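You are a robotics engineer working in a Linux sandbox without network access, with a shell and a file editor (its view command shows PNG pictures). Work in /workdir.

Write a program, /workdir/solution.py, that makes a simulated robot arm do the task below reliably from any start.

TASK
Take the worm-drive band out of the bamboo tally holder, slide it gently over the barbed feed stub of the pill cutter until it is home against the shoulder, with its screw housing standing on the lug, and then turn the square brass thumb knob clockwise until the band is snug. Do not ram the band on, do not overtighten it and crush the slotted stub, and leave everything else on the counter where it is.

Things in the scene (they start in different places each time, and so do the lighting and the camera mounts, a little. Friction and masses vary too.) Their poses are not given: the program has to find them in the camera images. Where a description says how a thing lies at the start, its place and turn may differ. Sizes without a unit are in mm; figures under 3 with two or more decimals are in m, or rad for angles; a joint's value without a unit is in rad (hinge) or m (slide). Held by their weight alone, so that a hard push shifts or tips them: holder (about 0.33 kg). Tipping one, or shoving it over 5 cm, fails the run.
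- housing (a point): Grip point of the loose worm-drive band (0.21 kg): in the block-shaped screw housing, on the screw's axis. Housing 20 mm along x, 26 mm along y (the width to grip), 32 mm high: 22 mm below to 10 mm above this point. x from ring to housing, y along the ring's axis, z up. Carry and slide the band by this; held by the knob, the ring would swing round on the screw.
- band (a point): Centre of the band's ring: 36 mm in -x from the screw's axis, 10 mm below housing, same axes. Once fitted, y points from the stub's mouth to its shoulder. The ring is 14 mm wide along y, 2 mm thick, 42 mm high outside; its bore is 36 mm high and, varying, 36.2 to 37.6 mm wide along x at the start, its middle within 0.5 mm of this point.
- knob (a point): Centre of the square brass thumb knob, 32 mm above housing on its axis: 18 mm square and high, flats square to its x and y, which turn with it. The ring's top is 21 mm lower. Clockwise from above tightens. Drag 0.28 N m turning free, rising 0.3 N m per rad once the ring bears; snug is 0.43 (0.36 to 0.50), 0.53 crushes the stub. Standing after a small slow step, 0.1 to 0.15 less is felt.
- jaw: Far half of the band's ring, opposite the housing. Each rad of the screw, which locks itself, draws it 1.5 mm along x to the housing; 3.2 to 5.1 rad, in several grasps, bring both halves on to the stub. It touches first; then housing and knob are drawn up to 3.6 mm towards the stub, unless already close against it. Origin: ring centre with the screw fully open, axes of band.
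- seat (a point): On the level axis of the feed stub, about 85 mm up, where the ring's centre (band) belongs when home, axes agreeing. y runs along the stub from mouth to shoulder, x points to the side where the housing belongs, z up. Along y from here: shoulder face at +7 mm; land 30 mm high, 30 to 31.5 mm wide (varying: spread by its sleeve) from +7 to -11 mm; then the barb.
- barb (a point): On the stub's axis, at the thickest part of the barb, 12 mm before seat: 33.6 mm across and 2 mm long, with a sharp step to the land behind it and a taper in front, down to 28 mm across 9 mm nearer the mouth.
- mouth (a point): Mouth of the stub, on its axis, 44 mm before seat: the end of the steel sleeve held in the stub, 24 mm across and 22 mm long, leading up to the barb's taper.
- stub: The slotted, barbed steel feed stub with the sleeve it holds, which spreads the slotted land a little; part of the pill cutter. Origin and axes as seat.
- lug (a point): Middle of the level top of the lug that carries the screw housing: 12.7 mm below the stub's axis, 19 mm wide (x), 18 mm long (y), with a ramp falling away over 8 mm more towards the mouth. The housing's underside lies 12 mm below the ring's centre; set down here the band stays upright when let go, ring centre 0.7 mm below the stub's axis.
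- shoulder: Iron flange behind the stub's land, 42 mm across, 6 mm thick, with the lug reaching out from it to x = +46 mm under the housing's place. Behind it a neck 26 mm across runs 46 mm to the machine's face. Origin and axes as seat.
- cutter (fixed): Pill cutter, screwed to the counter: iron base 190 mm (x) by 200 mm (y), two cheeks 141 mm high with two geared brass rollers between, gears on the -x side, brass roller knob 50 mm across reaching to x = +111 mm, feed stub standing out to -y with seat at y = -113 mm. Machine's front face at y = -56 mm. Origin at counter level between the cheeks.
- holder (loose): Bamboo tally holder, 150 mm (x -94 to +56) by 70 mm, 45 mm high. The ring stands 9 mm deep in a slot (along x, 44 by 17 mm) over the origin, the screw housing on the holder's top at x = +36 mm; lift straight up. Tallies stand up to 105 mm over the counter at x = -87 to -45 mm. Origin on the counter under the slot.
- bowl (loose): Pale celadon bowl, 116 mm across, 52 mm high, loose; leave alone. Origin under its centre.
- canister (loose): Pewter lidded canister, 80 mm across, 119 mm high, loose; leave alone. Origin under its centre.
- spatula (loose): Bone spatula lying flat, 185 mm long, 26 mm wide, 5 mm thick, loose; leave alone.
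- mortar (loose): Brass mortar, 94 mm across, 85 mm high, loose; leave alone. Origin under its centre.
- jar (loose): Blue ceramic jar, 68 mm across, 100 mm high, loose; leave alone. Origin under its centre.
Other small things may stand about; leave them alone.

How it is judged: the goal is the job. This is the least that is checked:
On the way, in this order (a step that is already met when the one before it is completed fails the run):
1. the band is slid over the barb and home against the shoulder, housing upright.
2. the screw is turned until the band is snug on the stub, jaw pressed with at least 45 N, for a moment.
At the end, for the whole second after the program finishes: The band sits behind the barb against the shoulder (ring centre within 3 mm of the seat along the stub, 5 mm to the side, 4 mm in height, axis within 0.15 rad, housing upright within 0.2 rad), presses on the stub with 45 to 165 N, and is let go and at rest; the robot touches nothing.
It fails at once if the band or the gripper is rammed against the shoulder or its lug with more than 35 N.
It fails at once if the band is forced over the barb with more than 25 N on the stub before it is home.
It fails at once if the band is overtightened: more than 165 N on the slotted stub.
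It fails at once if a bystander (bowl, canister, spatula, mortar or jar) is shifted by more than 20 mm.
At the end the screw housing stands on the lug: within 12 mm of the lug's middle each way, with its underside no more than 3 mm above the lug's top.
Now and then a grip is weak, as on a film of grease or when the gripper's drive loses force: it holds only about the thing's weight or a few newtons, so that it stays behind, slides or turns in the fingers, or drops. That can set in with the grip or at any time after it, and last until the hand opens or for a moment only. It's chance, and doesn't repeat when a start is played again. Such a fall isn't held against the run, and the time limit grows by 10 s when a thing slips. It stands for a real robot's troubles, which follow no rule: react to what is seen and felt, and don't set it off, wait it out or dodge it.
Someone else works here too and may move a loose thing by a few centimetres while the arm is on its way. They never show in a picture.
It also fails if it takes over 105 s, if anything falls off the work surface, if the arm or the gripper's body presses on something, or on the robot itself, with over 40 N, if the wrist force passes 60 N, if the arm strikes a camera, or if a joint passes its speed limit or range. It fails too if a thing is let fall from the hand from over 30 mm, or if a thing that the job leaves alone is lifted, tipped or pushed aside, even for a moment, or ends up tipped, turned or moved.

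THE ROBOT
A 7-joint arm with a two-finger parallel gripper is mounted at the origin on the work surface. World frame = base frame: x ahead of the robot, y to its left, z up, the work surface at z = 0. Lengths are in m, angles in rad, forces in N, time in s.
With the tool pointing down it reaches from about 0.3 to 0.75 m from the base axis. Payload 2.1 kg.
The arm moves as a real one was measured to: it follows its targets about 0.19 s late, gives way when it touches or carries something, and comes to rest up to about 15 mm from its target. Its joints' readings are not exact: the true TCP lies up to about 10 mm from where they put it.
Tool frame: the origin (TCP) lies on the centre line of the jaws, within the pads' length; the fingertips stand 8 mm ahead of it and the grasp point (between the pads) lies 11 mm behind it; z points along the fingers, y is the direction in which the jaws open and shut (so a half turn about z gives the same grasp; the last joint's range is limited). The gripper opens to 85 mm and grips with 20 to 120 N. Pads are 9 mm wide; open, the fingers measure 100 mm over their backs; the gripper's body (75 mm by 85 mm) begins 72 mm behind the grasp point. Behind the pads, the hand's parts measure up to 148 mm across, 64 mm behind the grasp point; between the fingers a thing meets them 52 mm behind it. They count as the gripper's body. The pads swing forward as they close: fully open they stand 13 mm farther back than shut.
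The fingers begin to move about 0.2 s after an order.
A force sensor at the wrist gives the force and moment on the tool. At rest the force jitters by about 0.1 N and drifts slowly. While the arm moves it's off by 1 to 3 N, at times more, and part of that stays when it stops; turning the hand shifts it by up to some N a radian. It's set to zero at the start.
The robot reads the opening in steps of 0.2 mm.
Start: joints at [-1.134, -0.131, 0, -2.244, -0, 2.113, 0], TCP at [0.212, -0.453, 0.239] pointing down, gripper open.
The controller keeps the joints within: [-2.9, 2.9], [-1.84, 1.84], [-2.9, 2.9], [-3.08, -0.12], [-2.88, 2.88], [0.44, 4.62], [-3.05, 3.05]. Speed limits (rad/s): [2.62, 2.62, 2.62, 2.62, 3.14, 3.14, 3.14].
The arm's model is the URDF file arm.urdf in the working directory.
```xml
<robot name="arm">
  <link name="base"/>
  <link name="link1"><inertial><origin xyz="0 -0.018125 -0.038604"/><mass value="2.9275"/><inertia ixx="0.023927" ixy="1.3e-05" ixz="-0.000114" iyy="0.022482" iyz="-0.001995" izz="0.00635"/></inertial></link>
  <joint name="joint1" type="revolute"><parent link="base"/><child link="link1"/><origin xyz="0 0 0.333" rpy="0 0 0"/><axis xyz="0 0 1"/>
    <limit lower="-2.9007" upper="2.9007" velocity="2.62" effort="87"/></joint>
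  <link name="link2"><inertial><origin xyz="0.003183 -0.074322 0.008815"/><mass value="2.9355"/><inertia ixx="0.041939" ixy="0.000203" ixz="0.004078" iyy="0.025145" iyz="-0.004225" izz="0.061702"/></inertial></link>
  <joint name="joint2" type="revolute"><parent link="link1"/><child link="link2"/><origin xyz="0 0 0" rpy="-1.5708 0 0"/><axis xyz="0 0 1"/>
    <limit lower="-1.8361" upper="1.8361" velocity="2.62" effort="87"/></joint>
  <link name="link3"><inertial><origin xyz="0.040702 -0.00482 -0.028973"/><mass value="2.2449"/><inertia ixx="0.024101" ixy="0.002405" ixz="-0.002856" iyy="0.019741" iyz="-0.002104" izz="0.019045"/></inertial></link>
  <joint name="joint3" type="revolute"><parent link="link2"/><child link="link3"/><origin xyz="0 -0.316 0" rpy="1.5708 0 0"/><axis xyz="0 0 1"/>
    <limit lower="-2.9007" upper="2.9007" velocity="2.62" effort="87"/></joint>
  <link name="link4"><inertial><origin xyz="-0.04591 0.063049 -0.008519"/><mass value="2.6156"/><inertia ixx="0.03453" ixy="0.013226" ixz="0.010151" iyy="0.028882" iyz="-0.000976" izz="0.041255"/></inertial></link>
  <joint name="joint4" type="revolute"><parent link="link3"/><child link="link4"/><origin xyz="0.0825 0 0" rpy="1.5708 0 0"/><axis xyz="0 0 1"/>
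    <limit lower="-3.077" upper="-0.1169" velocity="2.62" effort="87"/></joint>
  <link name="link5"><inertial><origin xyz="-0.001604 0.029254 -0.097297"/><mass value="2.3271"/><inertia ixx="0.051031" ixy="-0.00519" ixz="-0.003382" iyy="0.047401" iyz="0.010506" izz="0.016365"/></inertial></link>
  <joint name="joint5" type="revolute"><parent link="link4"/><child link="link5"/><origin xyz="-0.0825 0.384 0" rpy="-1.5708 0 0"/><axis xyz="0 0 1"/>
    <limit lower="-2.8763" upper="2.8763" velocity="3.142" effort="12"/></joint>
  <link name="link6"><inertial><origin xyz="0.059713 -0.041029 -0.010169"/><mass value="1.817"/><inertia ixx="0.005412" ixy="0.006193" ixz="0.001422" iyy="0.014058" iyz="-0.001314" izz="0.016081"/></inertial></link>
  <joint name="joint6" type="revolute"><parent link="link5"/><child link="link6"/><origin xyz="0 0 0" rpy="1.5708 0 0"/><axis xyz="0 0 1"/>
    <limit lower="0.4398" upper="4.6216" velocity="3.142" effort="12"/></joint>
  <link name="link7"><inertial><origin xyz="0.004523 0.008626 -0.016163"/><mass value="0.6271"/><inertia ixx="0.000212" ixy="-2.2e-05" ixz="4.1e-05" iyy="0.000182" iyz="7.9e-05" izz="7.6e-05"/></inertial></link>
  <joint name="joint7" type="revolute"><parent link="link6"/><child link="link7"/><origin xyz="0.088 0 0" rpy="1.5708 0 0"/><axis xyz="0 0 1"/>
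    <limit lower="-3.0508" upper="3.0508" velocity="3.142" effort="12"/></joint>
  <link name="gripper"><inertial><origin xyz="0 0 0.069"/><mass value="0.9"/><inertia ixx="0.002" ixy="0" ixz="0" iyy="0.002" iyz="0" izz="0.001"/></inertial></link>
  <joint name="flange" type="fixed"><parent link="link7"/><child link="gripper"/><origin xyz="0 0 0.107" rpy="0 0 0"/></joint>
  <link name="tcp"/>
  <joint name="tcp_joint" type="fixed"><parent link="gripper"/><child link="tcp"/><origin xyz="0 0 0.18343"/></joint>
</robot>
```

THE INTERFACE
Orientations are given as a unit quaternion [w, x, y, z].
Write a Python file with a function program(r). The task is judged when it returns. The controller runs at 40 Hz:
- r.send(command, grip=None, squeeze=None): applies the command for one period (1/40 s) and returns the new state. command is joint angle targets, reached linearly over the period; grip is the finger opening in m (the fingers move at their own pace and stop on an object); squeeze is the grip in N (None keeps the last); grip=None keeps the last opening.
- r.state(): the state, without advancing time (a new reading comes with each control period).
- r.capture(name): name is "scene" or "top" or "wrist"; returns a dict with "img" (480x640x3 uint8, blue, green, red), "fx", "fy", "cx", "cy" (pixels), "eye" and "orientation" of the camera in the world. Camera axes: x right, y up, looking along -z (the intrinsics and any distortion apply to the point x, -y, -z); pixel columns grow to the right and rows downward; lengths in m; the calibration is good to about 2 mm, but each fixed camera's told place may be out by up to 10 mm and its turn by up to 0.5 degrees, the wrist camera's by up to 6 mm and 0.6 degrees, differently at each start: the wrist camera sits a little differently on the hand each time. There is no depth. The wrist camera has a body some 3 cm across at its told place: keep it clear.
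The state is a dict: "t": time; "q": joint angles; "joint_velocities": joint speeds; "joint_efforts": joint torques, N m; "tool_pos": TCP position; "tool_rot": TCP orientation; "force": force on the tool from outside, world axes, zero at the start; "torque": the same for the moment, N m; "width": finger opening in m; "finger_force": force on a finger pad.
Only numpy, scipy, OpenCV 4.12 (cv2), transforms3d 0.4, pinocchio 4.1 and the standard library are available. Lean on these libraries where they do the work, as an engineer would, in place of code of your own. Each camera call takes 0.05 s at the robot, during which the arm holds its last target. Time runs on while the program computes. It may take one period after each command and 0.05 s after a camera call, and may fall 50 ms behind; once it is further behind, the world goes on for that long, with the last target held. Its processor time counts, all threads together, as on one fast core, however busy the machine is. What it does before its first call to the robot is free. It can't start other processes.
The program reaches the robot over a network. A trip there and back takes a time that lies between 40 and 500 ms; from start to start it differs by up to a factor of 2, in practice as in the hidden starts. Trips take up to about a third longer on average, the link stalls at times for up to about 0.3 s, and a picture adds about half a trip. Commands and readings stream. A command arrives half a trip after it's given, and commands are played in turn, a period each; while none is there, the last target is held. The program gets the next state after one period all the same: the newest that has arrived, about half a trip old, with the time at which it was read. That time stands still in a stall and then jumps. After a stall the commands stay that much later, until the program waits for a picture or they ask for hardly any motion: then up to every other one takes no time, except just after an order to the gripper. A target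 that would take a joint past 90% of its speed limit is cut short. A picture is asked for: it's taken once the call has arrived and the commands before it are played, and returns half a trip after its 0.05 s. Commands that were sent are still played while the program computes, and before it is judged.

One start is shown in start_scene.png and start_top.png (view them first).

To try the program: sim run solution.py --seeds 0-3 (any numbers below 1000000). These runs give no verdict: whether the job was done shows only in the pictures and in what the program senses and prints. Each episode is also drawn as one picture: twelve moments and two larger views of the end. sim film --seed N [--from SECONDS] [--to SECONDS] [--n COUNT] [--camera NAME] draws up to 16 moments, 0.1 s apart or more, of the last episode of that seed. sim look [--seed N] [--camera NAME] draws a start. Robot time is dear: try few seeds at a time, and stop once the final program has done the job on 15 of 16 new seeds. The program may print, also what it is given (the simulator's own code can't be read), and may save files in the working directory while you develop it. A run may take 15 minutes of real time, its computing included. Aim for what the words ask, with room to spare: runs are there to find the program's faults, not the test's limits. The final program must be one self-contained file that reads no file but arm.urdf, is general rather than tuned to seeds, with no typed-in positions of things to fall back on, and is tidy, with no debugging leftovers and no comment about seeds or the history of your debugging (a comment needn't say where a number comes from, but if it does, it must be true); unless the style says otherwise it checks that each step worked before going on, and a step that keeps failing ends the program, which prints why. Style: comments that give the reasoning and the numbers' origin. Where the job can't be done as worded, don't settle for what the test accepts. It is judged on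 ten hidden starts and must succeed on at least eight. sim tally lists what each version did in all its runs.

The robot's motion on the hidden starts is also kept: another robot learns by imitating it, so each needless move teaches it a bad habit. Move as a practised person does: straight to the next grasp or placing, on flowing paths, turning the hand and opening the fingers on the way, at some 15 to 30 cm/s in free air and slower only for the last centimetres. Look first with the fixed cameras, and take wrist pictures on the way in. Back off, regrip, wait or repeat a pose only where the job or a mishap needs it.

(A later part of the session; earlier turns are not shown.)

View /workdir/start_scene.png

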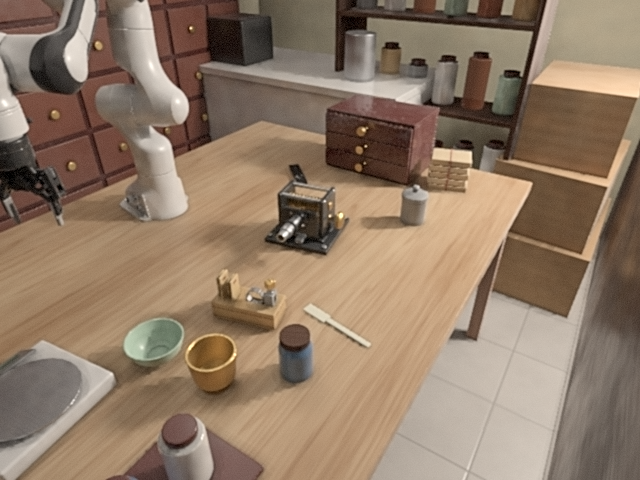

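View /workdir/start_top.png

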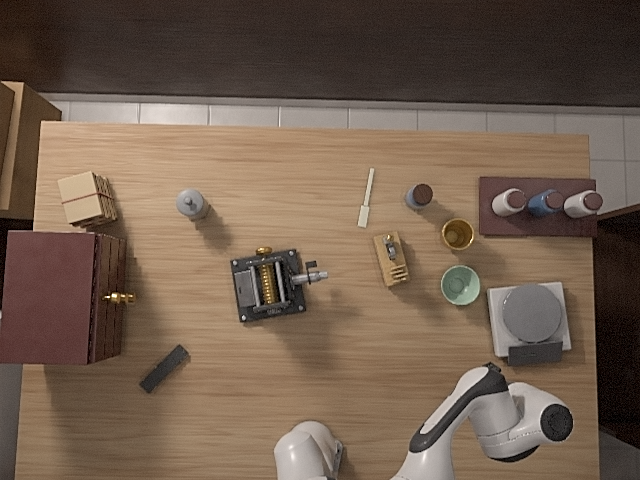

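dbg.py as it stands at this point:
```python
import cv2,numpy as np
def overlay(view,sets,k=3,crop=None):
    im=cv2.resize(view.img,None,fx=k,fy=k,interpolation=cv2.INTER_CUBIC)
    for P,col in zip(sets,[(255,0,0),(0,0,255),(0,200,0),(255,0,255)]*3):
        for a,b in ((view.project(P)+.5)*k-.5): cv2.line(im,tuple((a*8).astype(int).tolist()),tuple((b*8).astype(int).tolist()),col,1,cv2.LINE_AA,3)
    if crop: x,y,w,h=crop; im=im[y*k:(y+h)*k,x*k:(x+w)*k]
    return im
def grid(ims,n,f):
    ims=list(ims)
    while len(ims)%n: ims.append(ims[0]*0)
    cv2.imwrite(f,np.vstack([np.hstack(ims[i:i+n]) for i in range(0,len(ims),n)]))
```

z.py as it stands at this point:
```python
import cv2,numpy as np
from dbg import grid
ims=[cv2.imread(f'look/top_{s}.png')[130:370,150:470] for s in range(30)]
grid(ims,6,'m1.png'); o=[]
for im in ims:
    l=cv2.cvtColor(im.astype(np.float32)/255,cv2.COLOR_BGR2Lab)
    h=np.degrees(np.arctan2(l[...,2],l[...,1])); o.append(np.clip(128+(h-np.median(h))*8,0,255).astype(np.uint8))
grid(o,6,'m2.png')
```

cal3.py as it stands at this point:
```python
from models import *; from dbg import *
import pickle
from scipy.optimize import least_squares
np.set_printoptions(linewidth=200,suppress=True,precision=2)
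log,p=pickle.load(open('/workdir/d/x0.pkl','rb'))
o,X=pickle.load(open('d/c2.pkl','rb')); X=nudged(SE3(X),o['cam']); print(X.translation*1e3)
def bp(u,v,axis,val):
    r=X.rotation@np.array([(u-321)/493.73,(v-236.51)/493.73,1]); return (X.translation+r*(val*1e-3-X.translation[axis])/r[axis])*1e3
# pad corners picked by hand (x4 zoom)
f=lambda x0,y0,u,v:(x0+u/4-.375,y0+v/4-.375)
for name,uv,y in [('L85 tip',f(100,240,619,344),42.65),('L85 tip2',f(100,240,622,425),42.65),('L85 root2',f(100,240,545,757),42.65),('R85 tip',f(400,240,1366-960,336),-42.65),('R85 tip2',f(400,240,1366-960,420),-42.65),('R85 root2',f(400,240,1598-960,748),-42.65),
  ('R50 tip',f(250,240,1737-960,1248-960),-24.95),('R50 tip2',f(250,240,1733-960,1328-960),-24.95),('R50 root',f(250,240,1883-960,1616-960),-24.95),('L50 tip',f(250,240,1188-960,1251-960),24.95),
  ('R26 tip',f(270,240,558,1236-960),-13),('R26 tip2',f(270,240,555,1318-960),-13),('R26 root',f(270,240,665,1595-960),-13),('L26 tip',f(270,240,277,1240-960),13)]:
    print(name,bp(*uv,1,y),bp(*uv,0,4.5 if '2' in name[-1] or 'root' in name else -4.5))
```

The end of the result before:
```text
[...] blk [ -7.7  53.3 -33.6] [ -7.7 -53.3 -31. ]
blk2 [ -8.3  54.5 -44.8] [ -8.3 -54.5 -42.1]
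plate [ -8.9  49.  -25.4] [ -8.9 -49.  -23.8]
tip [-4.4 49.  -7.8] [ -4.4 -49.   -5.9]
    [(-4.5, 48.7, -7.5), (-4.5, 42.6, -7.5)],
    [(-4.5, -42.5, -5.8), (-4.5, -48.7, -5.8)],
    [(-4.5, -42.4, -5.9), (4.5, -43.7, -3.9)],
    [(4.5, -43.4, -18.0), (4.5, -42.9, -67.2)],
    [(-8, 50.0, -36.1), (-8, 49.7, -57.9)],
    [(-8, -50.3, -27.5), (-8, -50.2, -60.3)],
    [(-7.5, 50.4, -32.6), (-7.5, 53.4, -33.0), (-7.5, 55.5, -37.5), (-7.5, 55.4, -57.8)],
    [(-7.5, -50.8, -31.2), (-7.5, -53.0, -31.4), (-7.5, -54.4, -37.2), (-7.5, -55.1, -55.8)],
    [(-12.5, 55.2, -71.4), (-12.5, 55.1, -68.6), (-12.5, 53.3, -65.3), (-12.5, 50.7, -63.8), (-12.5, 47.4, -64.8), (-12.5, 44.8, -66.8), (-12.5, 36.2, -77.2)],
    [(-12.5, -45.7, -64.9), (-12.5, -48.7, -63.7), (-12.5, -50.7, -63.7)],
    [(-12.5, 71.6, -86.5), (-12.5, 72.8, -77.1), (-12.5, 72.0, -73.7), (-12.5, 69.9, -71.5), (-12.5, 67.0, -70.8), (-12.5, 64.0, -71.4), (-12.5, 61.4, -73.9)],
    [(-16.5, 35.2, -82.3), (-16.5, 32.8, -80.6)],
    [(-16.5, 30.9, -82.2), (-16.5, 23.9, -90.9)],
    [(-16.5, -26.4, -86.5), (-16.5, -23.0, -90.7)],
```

```bash
cd /workdir; cat > part_vision.py <<'E'
import cv2
import numpy as np
import pinocchio as pin
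from scipy.spatial import ConvexHull
from transforms3d.quaternions import quat2mat

cv2.setNumThreads(1)
SE3 = pin.SE3
MM = 1e-3
DT = 1 / 40


class Failure(Exception):
    """A step that cannot be completed; the message says why."""


# ---------------------------------------------------------------- poses

def pose(xyz=(0, 0, 0), yaw=0.0, pitch=0.0, roll=0.0):
    return SE3(pin.rpy.rpyToMatrix(float(roll), float(pitch), float(yaw)), np.array(xyz, float))


def apply(T, points):
    return points @ T.rotation.T + T.translation


def yaw_of(T):
    return np.arctan2(T.rotation[1, 0], T.rotation[0, 0])


def nudged(T, d):
    """T moved by d = (shift, rotation vector), both in T's own axes."""
    return T * SE3(pin.exp3(np.array(d[3:], float)), np.array(d[:3], float))


def lifted(T, height):
    return pose((0, 0, height)) * T


def lattice(step, x=0.0, y=0.0, z=0.0):
    """All shifts on a grid reaching +-x, +-y, +-z."""
    axes = [np.arange(-round(r / step), round(r / step) + 1) * step for r in (x, y, z)]
    return np.stack(np.meshgrid(*axes), -1).reshape(-1, 3)


# ---------------------------------------------------------------- shapes

class Solid:
    """A convex body (corners in mm): it supplies edges to match and hides what is behind it."""

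    def __init__(self, corners_mm):
        self.corners_mm = np.array(corners_mm, float)
        v = self.corners_mm * MM
        hull = ConvexHull(v)
        normals = hull.equations[:, :3]
        self.planes = np.unique(hull.equations.round(6), axis=0)
        self.edges = np.array([[v[face[k - 1]], v[face[k - 2]], normals[f], normals[g]]
                               for f, face in enumerate(hull.simplices)
                               for k, g in enumerate(hull.neighbors[f])
                               if f < g and normals[f] @ normals[g] < 0.9999])

    def hides(self, points, eye):
        """Which sight lines pass through the body, by more than a graze (0.2 % of their length)."""
        rate = (eye - points) @ self.planes[:, :3].T
        t = -(points @ self.planes[:, :3].T + self.planes[:, 3]) / np.where(rate == 0, 1e-12, rate)
        enter = np.where(rate < 0, t, 0).max(1).clip(0)
        leave = np.where(rate >= 0, t, 1).min(1)
        return leave > enter + 0.002


def box(x0, x1, y0, y1, z0, z1):
    return Solid([(x, y, z) for x in (x0, x1) for y in (y0, y1) for z in (z0, z1)])


def circle(radius, n):
    return [(radius * np.cos(a), radius * np.sin(a)) for a in np.arange(n) * 2 * np.pi / n]


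def turned(*sections):
    """A body of revolution about y, from (y, radius) pairs."""
    return Solid([(x, y, z) for y, radius in sections for x, z in circle(radius, 24)])


def ring_facet(k):
    return Solid([(r * np.cos(a), y, r * np.sin(a)) for r in (18.9, 21)
                  for a in np.radians([36 * k - 18, 36 * k + 18]) for y in (-7, 7)])


def polylines(*lines_mm):
    return np.array([pair for line in lines_mm for pair in zip(line, line[1:])], float) * MM


# Sizes are the task's. What it leaves out (the ring's ten facets, the strap, the knob's bevel and
# slot, the base's offset and screws, the fingers) was measured in wrist pictures.
HOLDER = [box(-93.5, 55.5, -34.7, 34.7, 0, 45)]
TALLIES = [box(-87, -45, -22, 22, 45, 105)]
BAND = [*map(ring_facet, range(10)), box(26, 46, -13, 13, -12, 20), box(19, 26, -6, 6, -5, 5)]
KNOB = [Solid([np.multiply(c, (x, y, z)) for c in ((9, 7.8, 7.8), (7.8, 9, 7.8), (7.8, 7.8, 9))
               for x in (-1, 1) for y in (-1, 1) for z in (-1, 1)]),
        box(-6.7, 6.7, -1, 1, 11.2, 11.5)]
CUTTER = [  # in the seat's frame
    turned((-44, 12), (-22, 12)), turned((-22, 14), (-13, 16.8), (-11, 16.8)),
    turned((-11, 15), (7, 15)), turned((7, 21), (13, 21)), turned((13, 13), (57, 13)),
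    Solid([(x, y, z) for x in (27.2, 46) for y, z in
           ((12.6, -12.7), (-11, -12.7), (-19.4, -16), (-19.4, -20), (12.6, -20))]),
    box(-94.5, 94.5, 32.5, 233, -85, -73.5),
    *(Solid([(side + x, 46.7 + y, z) for x, y in circle(6.5, 12) for z in (-64, -63.7)])
      for side in (-82, 82))]
CUTTER_BODY = [box(-68, 68, 57, 170, -73, 56)]
OPEN_FINGERS = polylines(  # contours of the fully open fingers, tool frame
    [(-4.5, 48.7, -7.5), (-4.5, 42.6, -7.5)],
    [(-4.5, -48.7, -5.8), (-4.5, -42.4, -5.9), (4.5, -43.7, -3.9)],
    [(4.5, -43.4, -18.0), (4.5, -43.2, -34.4), (4.5, -43.1, -50.8), (4.5, -42.9, -67.2)],
    [(-8, 50.0, -36.1), (-8, 49.7, -57.9)],
    [(-8, -50.3, -27.5), (-8, -50.2, -44.0), (-8, -50.2, -60.3)],
    [(-7.5, 50.4, -32.6), (-7.5, 53.4, -33.0), (-7.5, 55.5, -37.5), (-7.5, 55.4, -57.8)],
    [(-7.5, -50.8, -31.2), (-7.5, -53.0, -31.4), (-7.5, -54.4, -37.2), (-7.5, -55.1, -55.8)],
    [(-12.5, 55.2, -71.4), (-12.5, 55.1, -68.6), (-12.5, 53.3, -65.3), (-12.5, 50.7, -63.8),
     (-12.5, 47.4, -64.8), (-12.5, 44.8, -66.8), (-12.5, 36.2, -77.2)],
    [(-12.5, -45.7, -64.9), (-12.5, -48.7, -63.7), (-12.5, -50.7, -63.7)],
    [(-12.5, 71.6, -86.5), (-12.5, 72.8, -77.1), (-12.5, 72.0, -73.7), (-12.5, 69.9, -71.5),
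     (-12.5, 67.0, -70.8), (-12.5, 64.0, -71.4), (-12.5, 61.4, -73.9)],
    [(-16.5, 35.2, -82.3), (-16.5, 32.8, -80.6)],
    [(-16.5, 30.9, -82.2), (-16.5, 23.9, -90.9)],
    [(-16.5, -26.4, -86.5), (-16.5, -23.0, -90.7)])

SEAT_HEIGHT = 0.085
RING_IN_HOLDER = pose((0, 0, 0.057))     # holder top 45 - slot 9 + ring's half height 21
KNOB_IN_BAND = (0.036, 0, 0.042)


def fingers(width):
    """Rough blocks for the fingers and their links at this opening, to know what they hide."""
    half = width / MM / 2
    tip = 8 - 13 * (width / 0.085) ** 3      # the pads draw back 13 mm as they open
    return [part for s in (-1, 1) for part in (
        box(-5.5, 5.5, s * half, s * (half + 7), tip - 20, tip + 1),
        box(-9, 8, s * half, s * (half + 14), tip - 62, tip - 17),
        box(-17, 17, s * (half - 1), s * (half + 40), -110, tip - 58))]


def band_with_knob(angle):
    place = pose(np.array(KNOB_IN_BAND) / MM, angle)
    return BAND + [Solid(apply(place, part.corners_mm)) for part in KNOB]


# ---------------------------------------------------------------- vision

class View:
    """One picture and its pinhole camera; T is the camera's pose, z along the line of sight."""

    def __init__(self, shot):
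        self.focal = np.array([shot["fx"], shot["fy"]])
        self.centre = np.array([shot["cx"], shot["cy"]])
        self.T = SE3(quat2mat(shot["orientation"]) @ np.diag([1.0, -1, -1]), np.array(shot["eye"], float))
        lab = cv2.cvtColor(shot["img"].astype(np.float32) / 255, cv2.COLOR_BGR2Lab)
        # Colour counts double: wood grain and shadows are mostly changes of brightness alone.
        self.lab = cv2.GaussianBlur(lab, (0, 0), 0.8) * np.float32([1, 2, 2])
        self.directions = None

    def project(self, points):
        p = apply(self.T.inverse(), points)
        return p[..., :2] / p[..., 2:] * self.focal + self.centre

    @staticmethod
    def read(image, uv):
        flat = uv.astype(np.float32).reshape(len(uv), -1, 2)
        values = cv2.remap(image, flat, None, cv2.INTER_LINEAR, borderMode=cv2.BORDER_REPLICATE)
        return values.reshape(*uv.shape[:-1], -1)

    def outline(self, solids, T, blockers=()):
        """The visible silhouettes and creases of solids at pose T, as pieces of about 12 px.

        blockers are (solids, pose) pairs that may stand in the way.
        """
        eye = T.actInv(self.T.translation)
        a, b, n, m = np.concatenate([s.edges for s in solids]).transpose(1, 0, 2)
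        facing = [((eye - a) * normal).sum(1) > 0 for normal in (n, m)]
        shows = (facing[0] != facing[1]) | (facing[0] & ((n * m).sum(1) < 0.7))
        length = np.linalg.norm(self.project(apply(T, a)) - self.project(apply(T, b)), axis=1)
        count = np.clip(np.round(length / 12), 1, 40).astype(int) * (shows & (length > 3))
        edge = np.repeat(np.arange(len(a)), count)
        rank = np.arange(len(edge)) - (np.cumsum(count) - count)[edge]
        u = (rank[:, None] + [0.15, 0.85]) / count[edge, None]
        pieces = a[edge, None] + (b - a)[edge, None] * u[..., None]
        uv = self.project(apply(T, pieces))
        pieces = pieces[((uv > 4) & (uv < np.array(self.lab.shape[1::-1]) - 5)).all((1, 2))]
        for group, place in [(solids, T), *blockers]:
            for solid in group:
                ends = apply(place.inverse() * T, pieces.reshape(-1, 3))
                pieces = pieces[~solid.hides(ends, place.actInv(self.T.translation)).reshape(-1, 2).any(1)]
        return pieces

    def search(self, candidates, shifts):
        """The best of the (pose, pieces) candidates under all world shifts, and its score.

        The score is how well the picture's edges run the way the pieces do.
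        """
        if self.directions is None:
            gx, gy = (cv2.Sobel(self.lab, -1, dx, 1 - dx, scale=1 / 8) for dx in (1, 0))
            xx, yy, xy = (cv2.transform(g, np.ones((1, 3))) for g in (gx * gx, gy * gy, gx * gy))
            # Doubled edge angle, at full weight only well above the wood grain's contrast.
            field = np.dstack([yy - xx, -2 * xy]) / (xx + yy + 9)[..., None]
            self.directions = cv2.GaussianBlur(field, (0, 0), 1.2)
            self.directions[[0, -1]] = self.directions[:, [0, -1]] = 0
        best = (candidates[0][0], -np.inf)
        for T, pieces in candidates:
            if len(pieces) < 5:
                continue
            ends = apply(T, pieces)
            du, dv = np.diff(self.project(ends), axis=1)[:, 0].T
            run = np.stack([du * du - dv * dv, 2 * du * dv], 1) / (du * du + dv * dv)[:, None]
            seen = self.read(self.directions, self.project(ends.mean(1) + shifts[:, None]))
            scores = seen.reshape(len(shifts), -1) @ run.ravel() / (len(pieces) + 10)
            if scores.max() > best[1]:
                best = (pose(shifts[scores.argmax()]) * T, scores.max())
        return best

    def match(self, pieces, reach):
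        """For each piece: the likeliest picture edge within reach px, its normal, its weight."""
        uv = self.project(pieces)
        along = uv[:, 1] - uv[:, 0]
        normal = along[:, ::-1] * [1, -1] / np.linalg.norm(along, axis=1, keepdims=True)
        s = np.arange(-reach - 1, reach + 1.25, 0.5)
        line = uv[:, :1] + along[:, None] * np.linspace(0, 1, 4)[:, None]
        profile = self.read(self.lab, line[:, :, None] + normal[:, None, None] * s[:, None]).mean(1)
        slope = np.linalg.norm(profile[:, 2:] - profile[:, :-2], axis=2)
        left, mid, right, s = slope[:, :-2], slope[:, 1:-1], slope[:, 2:], s[2:-2]
        weight = mid ** 2 / (mid ** 2 + 9) * ((mid >= left) & (mid > right))
        best = (weight * np.sqrt(mid.clip(0, 12)) * np.exp(-(s / reach) ** 2)).argmax(1)
        left, mid, right, weight = (x[np.arange(len(uv)), best] for x in (left, mid, right, weight))
        peak = s[best] + 0.25 * ((right - left) / (2 * mid - left - right).clip(1e-6)).clip(-1, 1)
        return uv.mean(1) + normal * peak[:, None], normal, weight

    def fit(self, pieces, T, spread, reaches=(6, 4, 3, 2.5)):
        """Pull the pose on to the picture's edges, held near T by spread (3 shifts, 3 turns).

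        Returns the pose and the share of the outline that lies on an edge.
        """
        if len(pieces) < 5:
            return T, 0.0
        d, prior, middles = np.zeros(6), 1 / np.square(spread), pieces.mean(1)
        for reach in reaches:
            target, normal, weight = self.match(apply(nudged(T, d), pieces), reach)

            def miss(d):
                return ((self.project(apply(nudged(T, d), middles)) - target) * normal).sum(1)

            for _ in range(3):      # reweighted Gauss-Newton, Cauchy loss
                r = miss(d)
                J = np.array([(miss(d + 1e-5 * e) - r) / 1e-5 for e in np.eye(6)])
                Jw = J * weight / (1 + (4 * r / reach) ** 2)
                d = d - np.linalg.solve(Jw @ J.T + np.diag(prior), Jw @ r + prior * d)
        return nudged(T, d), float(np.mean(weight * (np.abs(miss(d)) < 1.2)))

    def find_patch(self, patches, height, middle, reach, cell, yaws):
        """Coarse search for a flat colour pattern, in a map of the level plane at this height.

        patches are (x0, x1, y0, y1 in mm, saturation, yellowness), the last two relative to the
        counter, from -1 to 1. The first patch is the surroundings. Returns a pose and its score.
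        """
        radius = np.hypot(np.abs(patches[0][:2]).max(), np.abs(patches[0][2:4]).max()) * MM
        pad = int(radius / cell)
        xs, ys = (middle[k] + cell * np.arange(-int(reach[k] / cell) - pad, int(reach[k] / cell) + pad + 1)
                  for k in (0, 1))
        uv = self.project(np.stack(np.broadcast_arrays(xs[:, None], ys, height), -1))
        light, a, b = np.moveaxis(self.read(self.lab, uv), -1, 0)
        saturation, hue = np.hypot(a, b) / (light + 16), np.arctan2(b, a)
        saturation = (saturation / np.median(saturation) - 1) / 0.6
        # Bamboo is 0.05 to 0.25 rad yellower than the wood; the hue of grey things means nothing.
        hue = ((hue - np.median(hue)) / 0.1).clip(-1, 1) * (saturation > -0.5)
        maps = [m.astype(np.float32) for m in (saturation.clip(-1, 0.6), hue)]
        steps = np.arange(-pad, pad + 1) * cell / MM
        best = (None, -np.inf)
        for yaw in yaws:
            x = np.cos(yaw) * steps[:, None] + np.sin(yaw) * steps
            y = np.cos(yaw) * steps - np.sin(yaw) * steps[:, None]
            pattern = np.full((*x.shape, 2), np.nan, np.float32)
            for x0, x1, y0, y1, *colour in patches:
                pattern[(x >= x0) & (x <= x1) & (y >= y0) & (y <= y1)] = colour
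            inside = np.isfinite(pattern[..., 0]).astype(np.float32)
            scores = []
            for image, expected in zip(maps, np.moveaxis(pattern, -1, 0)):
                if np.nanstd(expected) > 0:     # normalised correlation over the pattern's area
                    expected = np.nan_to_num((expected - np.nanmean(expected)) / np.nanstd(expected))
                    cross, mean, square = (cv2.matchTemplate(i, t, cv2.TM_CCORR) / inside.sum() for i, t in
                                           ((image, expected), (image, inside), (image * image, inside)))
                    scores.append(cross / np.sqrt((square - mean ** 2).clip(0) + 0.02))
            score = np.mean(scores, 0)
            i, j = np.unravel_index(score.argmax(), score.shape)
            if score[i, j] > best[1]:
                best = (pose((xs[i + pad], ys[j + pad], 0), yaw), float(score[i, j]))
        return best


HOLDER_PATCHES = [(-112, 74, -53, 53, 0, 0), (-94, 56, -35, 35, 0.3, 1), (-21, 32, -8, 8, -1, 0)]
CUTTER_PATCHES = [  # about the cutter's origin: grey iron and steel, brass roller and roller knob
    (-120, 125, -175, 140, 0, 0), (-95, 95, -80, 120, -1, 0), (-14, 14, -157, -80, -1, 0),
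    (27, 46, -132, -100, -1, 0), (-50, 55, 0, 36, 0.5, 0), (98, 114, -5, 40, 0.5, 0)]


def find_on_counter(view, patches, height):
    """Place and turn of a thing anywhere in the arm's reach, from the top camera."""
    rough, _ = view.find_patch(patches, height, (0.53, 0), (0.25, 0.45), 0.008, np.arange(-3, 3.2, 0.2))
    return view.find_patch(patches, height, rough.translation, (0.016, 0.016), 0.003,
                           yaw_of(rough) + np.arange(-0.2, 0.21, 0.04))


def calibrate_wrist(view):
    """The camera's true pose on the hand (view.T is the told one), from the open fingers.

    The told pose may be 6 mm and 0.6 degrees off: up to 8 mm at the fingertips.
    """
    seen, _ = view.search([(pose(), OPEN_FINGERS)], lattice(0.0008, 0.008, 0.008, 0.0064))
    eye = pose(view.T.translation)      # turn about the camera, as the mount's error does
    seen, quality = view.fit(OPEN_FINGERS - eye.translation, seen * eye, [0.004] * 3 + [0.004] * 3)
    return eye * seen.inverse() * view.T, quality


def locate_holder(view, guess, hand):
    """The holder near guess; it may have been moved by some centimetres and turned."""
    rough, _ = view.find_patch(HOLDER_PATCHES, 0.045, guess.translation, (0.08, 0.08), 0.003,
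                               yaw_of(guess) + np.arange(-0.5, 0.51, 0.1))
    candidates = []
    for turn in np.arange(-0.09, 0.1, 0.03):
        T = rough * pose(yaw=turn)
        candidates.append((T, view.outline(HOLDER, T, [(TALLIES, T), hand])))
    T, _ = view.search(candidates, lattice(0.0012, 0.008, 0.008, 0.006))
    pieces = view.outline(HOLDER, T, [(TALLIES, T), (band_with_knob(0), T * RING_IN_HOLDER), hand])
    return view.fit(pieces, T, [0.005] * 3 + [0.02, 0.02, 0.05])


def locate_knob(view, band, blockers, reach=0.003):
    """The knob on this band; the dark slot in its top runs along a pair of flats."""
    centre = band * pose(KNOB_IN_BAND)
    turns = [centre * pose(yaw=angle) for angle in np.arange(0, np.pi, 0.1)]
    T, _ = view.search([(T, view.outline(KNOB, T, blockers)) for T in turns], lattice(0.0004, reach, reach))
    return view.fit(view.outline(KNOB, T, blockers), T, [0.001, 0.001, 0.0005, 0.005, 0.005, 0.1], (3, 2.5, 2))


def locate_band(view, guess, blockers, spread):
    """The band and its knob, together, close to guess. Returns both poses and the fit's quality."""
    T, _ = view.search([(guess, view.outline(BAND, guess, blockers))],
                       lattice(0.0005, *np.multiply(spread[:2], 2)) @ guess.rotation.T)
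    knob, _ = locate_knob(view, T, blockers)
    angle = yaw_of(T.inverse() * knob)
    T, quality = view.fit(view.outline(band_with_knob(angle), T, blockers), T, spread, (5, 4, 3, 2.5))
    return T, T * pose(KNOB_IN_BAND, angle), quality


def locate_seat(view, guess, blockers, reach):
    """The seat within reach of guess, from the stub, the lug and the front of the cutter's base."""
    T = guess
    for step, span, turns in ((0.002, reach, (-0.06, -0.03, 0, 0.03, 0.06)), (0.001, 0.004, (-0.015, 0, 0.015))):
        pieces = view.outline(CUTTER, T, [(CUTTER_BODY, T), *blockers])
        T, _ = view.search([(T * pose(yaw=a), pieces) for a in turns],
                           lattice(step, span, span, 0.005 if step < 0.002 else 0))
    for reaches in ((10, 7, 5), (4, 3, 2.5)):
        pieces = view.outline(CUTTER, T, [(CUTTER_BODY, T), *blockers])
        T, quality = view.fit(pieces, T, [0.005] * 3 + [0.03] * 3, reaches)
    return T, quality
E
cat > t1.py <<'E'
from part_vision import *; from dbg import *
import pickle,glob,time
np.set_printoptions(linewidth=200,suppress=True,precision=1)
d=pickle.load(open(sorted(glob.glob('d/start*'))[0],'rb'))
ims=[]
for s in range(30):
    c=dict(d['top']); c['img']=cv2.imread(f'look/top_{s}.png'); v=View(c); v.img=c['img']; t=time.process_time()
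    H,a=find_on_counter(v,HOLDER_PATCHES,.045); C,b=find_on_counter(v,CUTTER_PATCHES,.05)
    print(s,round(a,2),round(b,2),round(time.process_time()-t,2),H.translation*1e3,round(yaw_of(H),2),C.translation*1e3,round(yaw_of(C),2)); S=C*pose((0,-.113,.085))
    ims.append(overlay(v,[apply(H,v.outline(HOLDER,H)),apply(S,v.outline(CUTTER,S))],1,(150,130,320,240)))
grid(ims,6,'m1.png'); ims=[]
log,p=pickle.load(open('/workdir/d/x0.pkl','rb')); o,X=pickle.load(open('d/c2.pkl','rb')); X=SE3(X)
for s in range(16):
    c=dict(d['wrist']); c['img']=cv2.imread(f'look/wrist_{s}.png'); v=View(c); v.img=c['img']; v.T=X; t=time.process_time()
    Y,q=calibrate_wrist(v); E=X.inverse()*Y; print(s,round(q,2),E.translation*1e3,pin.log3(E.rotation)*1e3,round(time.process_time()-t,2)); v.T=Y
    ims.append(overlay(v,[OPEN_FINGERS],1,(0,280,640,200)))
grid(ims,3,'m2.png')
E
OMP_NUM_THREADS=1 python3 t1.py
```

View /workdir/m1.png

View /workdir/m2.png

```text
0 0.67 0.82 0.14 [501. -93.   0.] 0.08 [631. 253.   0.] -0.2
1 0.56 0.84 0.13 [ 493. -192.    0.] 0.52 [589. 181.   0.] 0.24
2 0.62 0.84 0.13 [ 493. -248.    0.] 0.04 [599. 171.   0.] -0.2
3 0.66 0.81 0.13 [ 522. -107.    0.] -0.04 [623. 237.   0.] 0.0
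4 0.67 0.79 0.13 [ 442. -195.    0.] -0.08 [535. 299.   0.] -0.2
5 0.59 0.83 0.13 [ 389. -285.    0.] 0.2 [602. 232.   0.] -0.08
6 0.72 0.79 0.13 [560. -77.   0.] 0.16 [642. 304.   0.] -0.04
7 0.7 0.8 0.13 [528. -88.   0.] 0.08 [639. 117.   0.] -0.16
8 0.71 0.84 0.14 [ 477. -168.    0.] -0.28 [549. 205.   0.] 0.12
9 0.65 0.81 0.14 [ 599. -299.    0.] -0.28 [645.  56.   0.] 0.16
10 0.64 0.82 0.14 [ 503. -275.    0.] -0.04 [615. 195.   0.] -0.2
11 0.63 0.85 0.13 [ 352. -243.    0.] -0.48 [533.  77.   0.] -0.24
12 0.69 0.84 0.13 [ 511. -112.    0.] -0.16 [559. 264.   0.] -0.16
13 0.64 0.8 0.13 [ 511. -128.    0.] 0.28 [546. 237.   0.] -0.12
14 0.61 0.85 0.13 [ 450. -104.    0.] 0.4 [565. 229.   0.] 0.16
15 0.63 0.78 0.13 [ 389. -181.    0.] 0.0 [485. 283.   0.] -0.24
16 0.55 0.83 0.13 [ 570. -229.    0.] -0.04 [439. 283.   0.] -0.04
17 0.62 0.82 0.13 [ 386. -232.    0.] -0.68 [565. 176.   0.] -0.08
18 0.45 0.85 0.13 [ 493. -152.    0.] 0.04 [546. 168.   0.] -0.24
19 0.64 0.76 0.13 [ 581. -280.    0.] 0.08 [663. 240.   0.] -0.2
20 0.58 0.84 0.14 [ 448. -261.    0.] 0.08 [610. 104.   0.] 0.0
21 0.68 0.77 0.14 [ 503. -165.    0.] -0.44 [591. 307.   0.] -0.16
22 0.69 0.81 0.14 [ 589. -205.    0.] -0.12 [647. 213.   0.] 0.12
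23 0.48 0.84 0.14 [ 554. -240.    0.] -0.44 [610. 267.   0.] -0.2
24 0.53 0.84 0.14 [ 394. -224.    0.] -0.36 [461. 226.   0.] -0.04
25 0.66 0.81 0.14 [ 565. -261.    0.] 0.4 [506.  69.   0.] -0.04
26 0.64 0.83 0.14 [ 410. -117.    0.] 0.2 [517. 221.   0.] 0.08
27 0.68 0.81 0.13 [ 447. -136.    0.] 0.2 [642.  80.   0.] -0.12
28 0.66 0.83 0.13 [ 637. -168.    0.] 0.0 [677. 144.   0.] -0.24
29 0.66 0.82 0.13 [ 413. -160.    0.] 0.64 [535. 213.   0.] -0.08
0 0.79 [-2.4 -3.1  0.5] [ 1.3  3.  -0.4] 0.02
1 0.7 [ 3.6 -2.  -0.1] [ 1.7  1.1 -2.9] 0.02
2 0.78 [-1.  -3.5 -2.2] [ 1.4 -1.  -9.7] 0.02
3 0.77 [-0.6  0.1  2.1] [ 1.4  2.  -2.9] 0.02
4 0.84 [-0.2  2.7 -4.4] [1.2 1.1 0.8] 0.02
5 0.79 [-1.5  4.9 -1.7] [ 0.1  0.3 -5.8] 0.02
6 0.83 [-2.2 -0.8  3.7] [ 2.3  1.6 -2.6] 0.02
7 0.83 [1.7 0.1 0.9] [ 2.5 -0.4 -0.8] 0.02
8 0.69 [ 2.3 -1.2 -0.1] [ 2.2 -2.  -6.5] 0.02
9 0.79 [-2.6 -0.3  1.5] [-1.1  0.3 -5. ] 0.02
10 0.79 [ 3.3 -2.2 -4. ] [ 0.8  2.  -1.5] 0.02
11 0.82 [-1.4 -3.4 -3.3] [ 1.6 -2.9 -7.9] 0.02
12 0.73 [0.  1.2 3.6] [ 0.9  1.3 -5.4] 0.03
13 0.84 [-3.  -0.7  2.5] [-1.1 -1.  -7.1] 0.02
14 0.74 [-1.8 -2.5 -0.1] [ 0.3  1.6 -3.9] 0.02
15 0.68 [5.  0.5 3.3] [ 1.8  0.4 -4.9] 0.02
```

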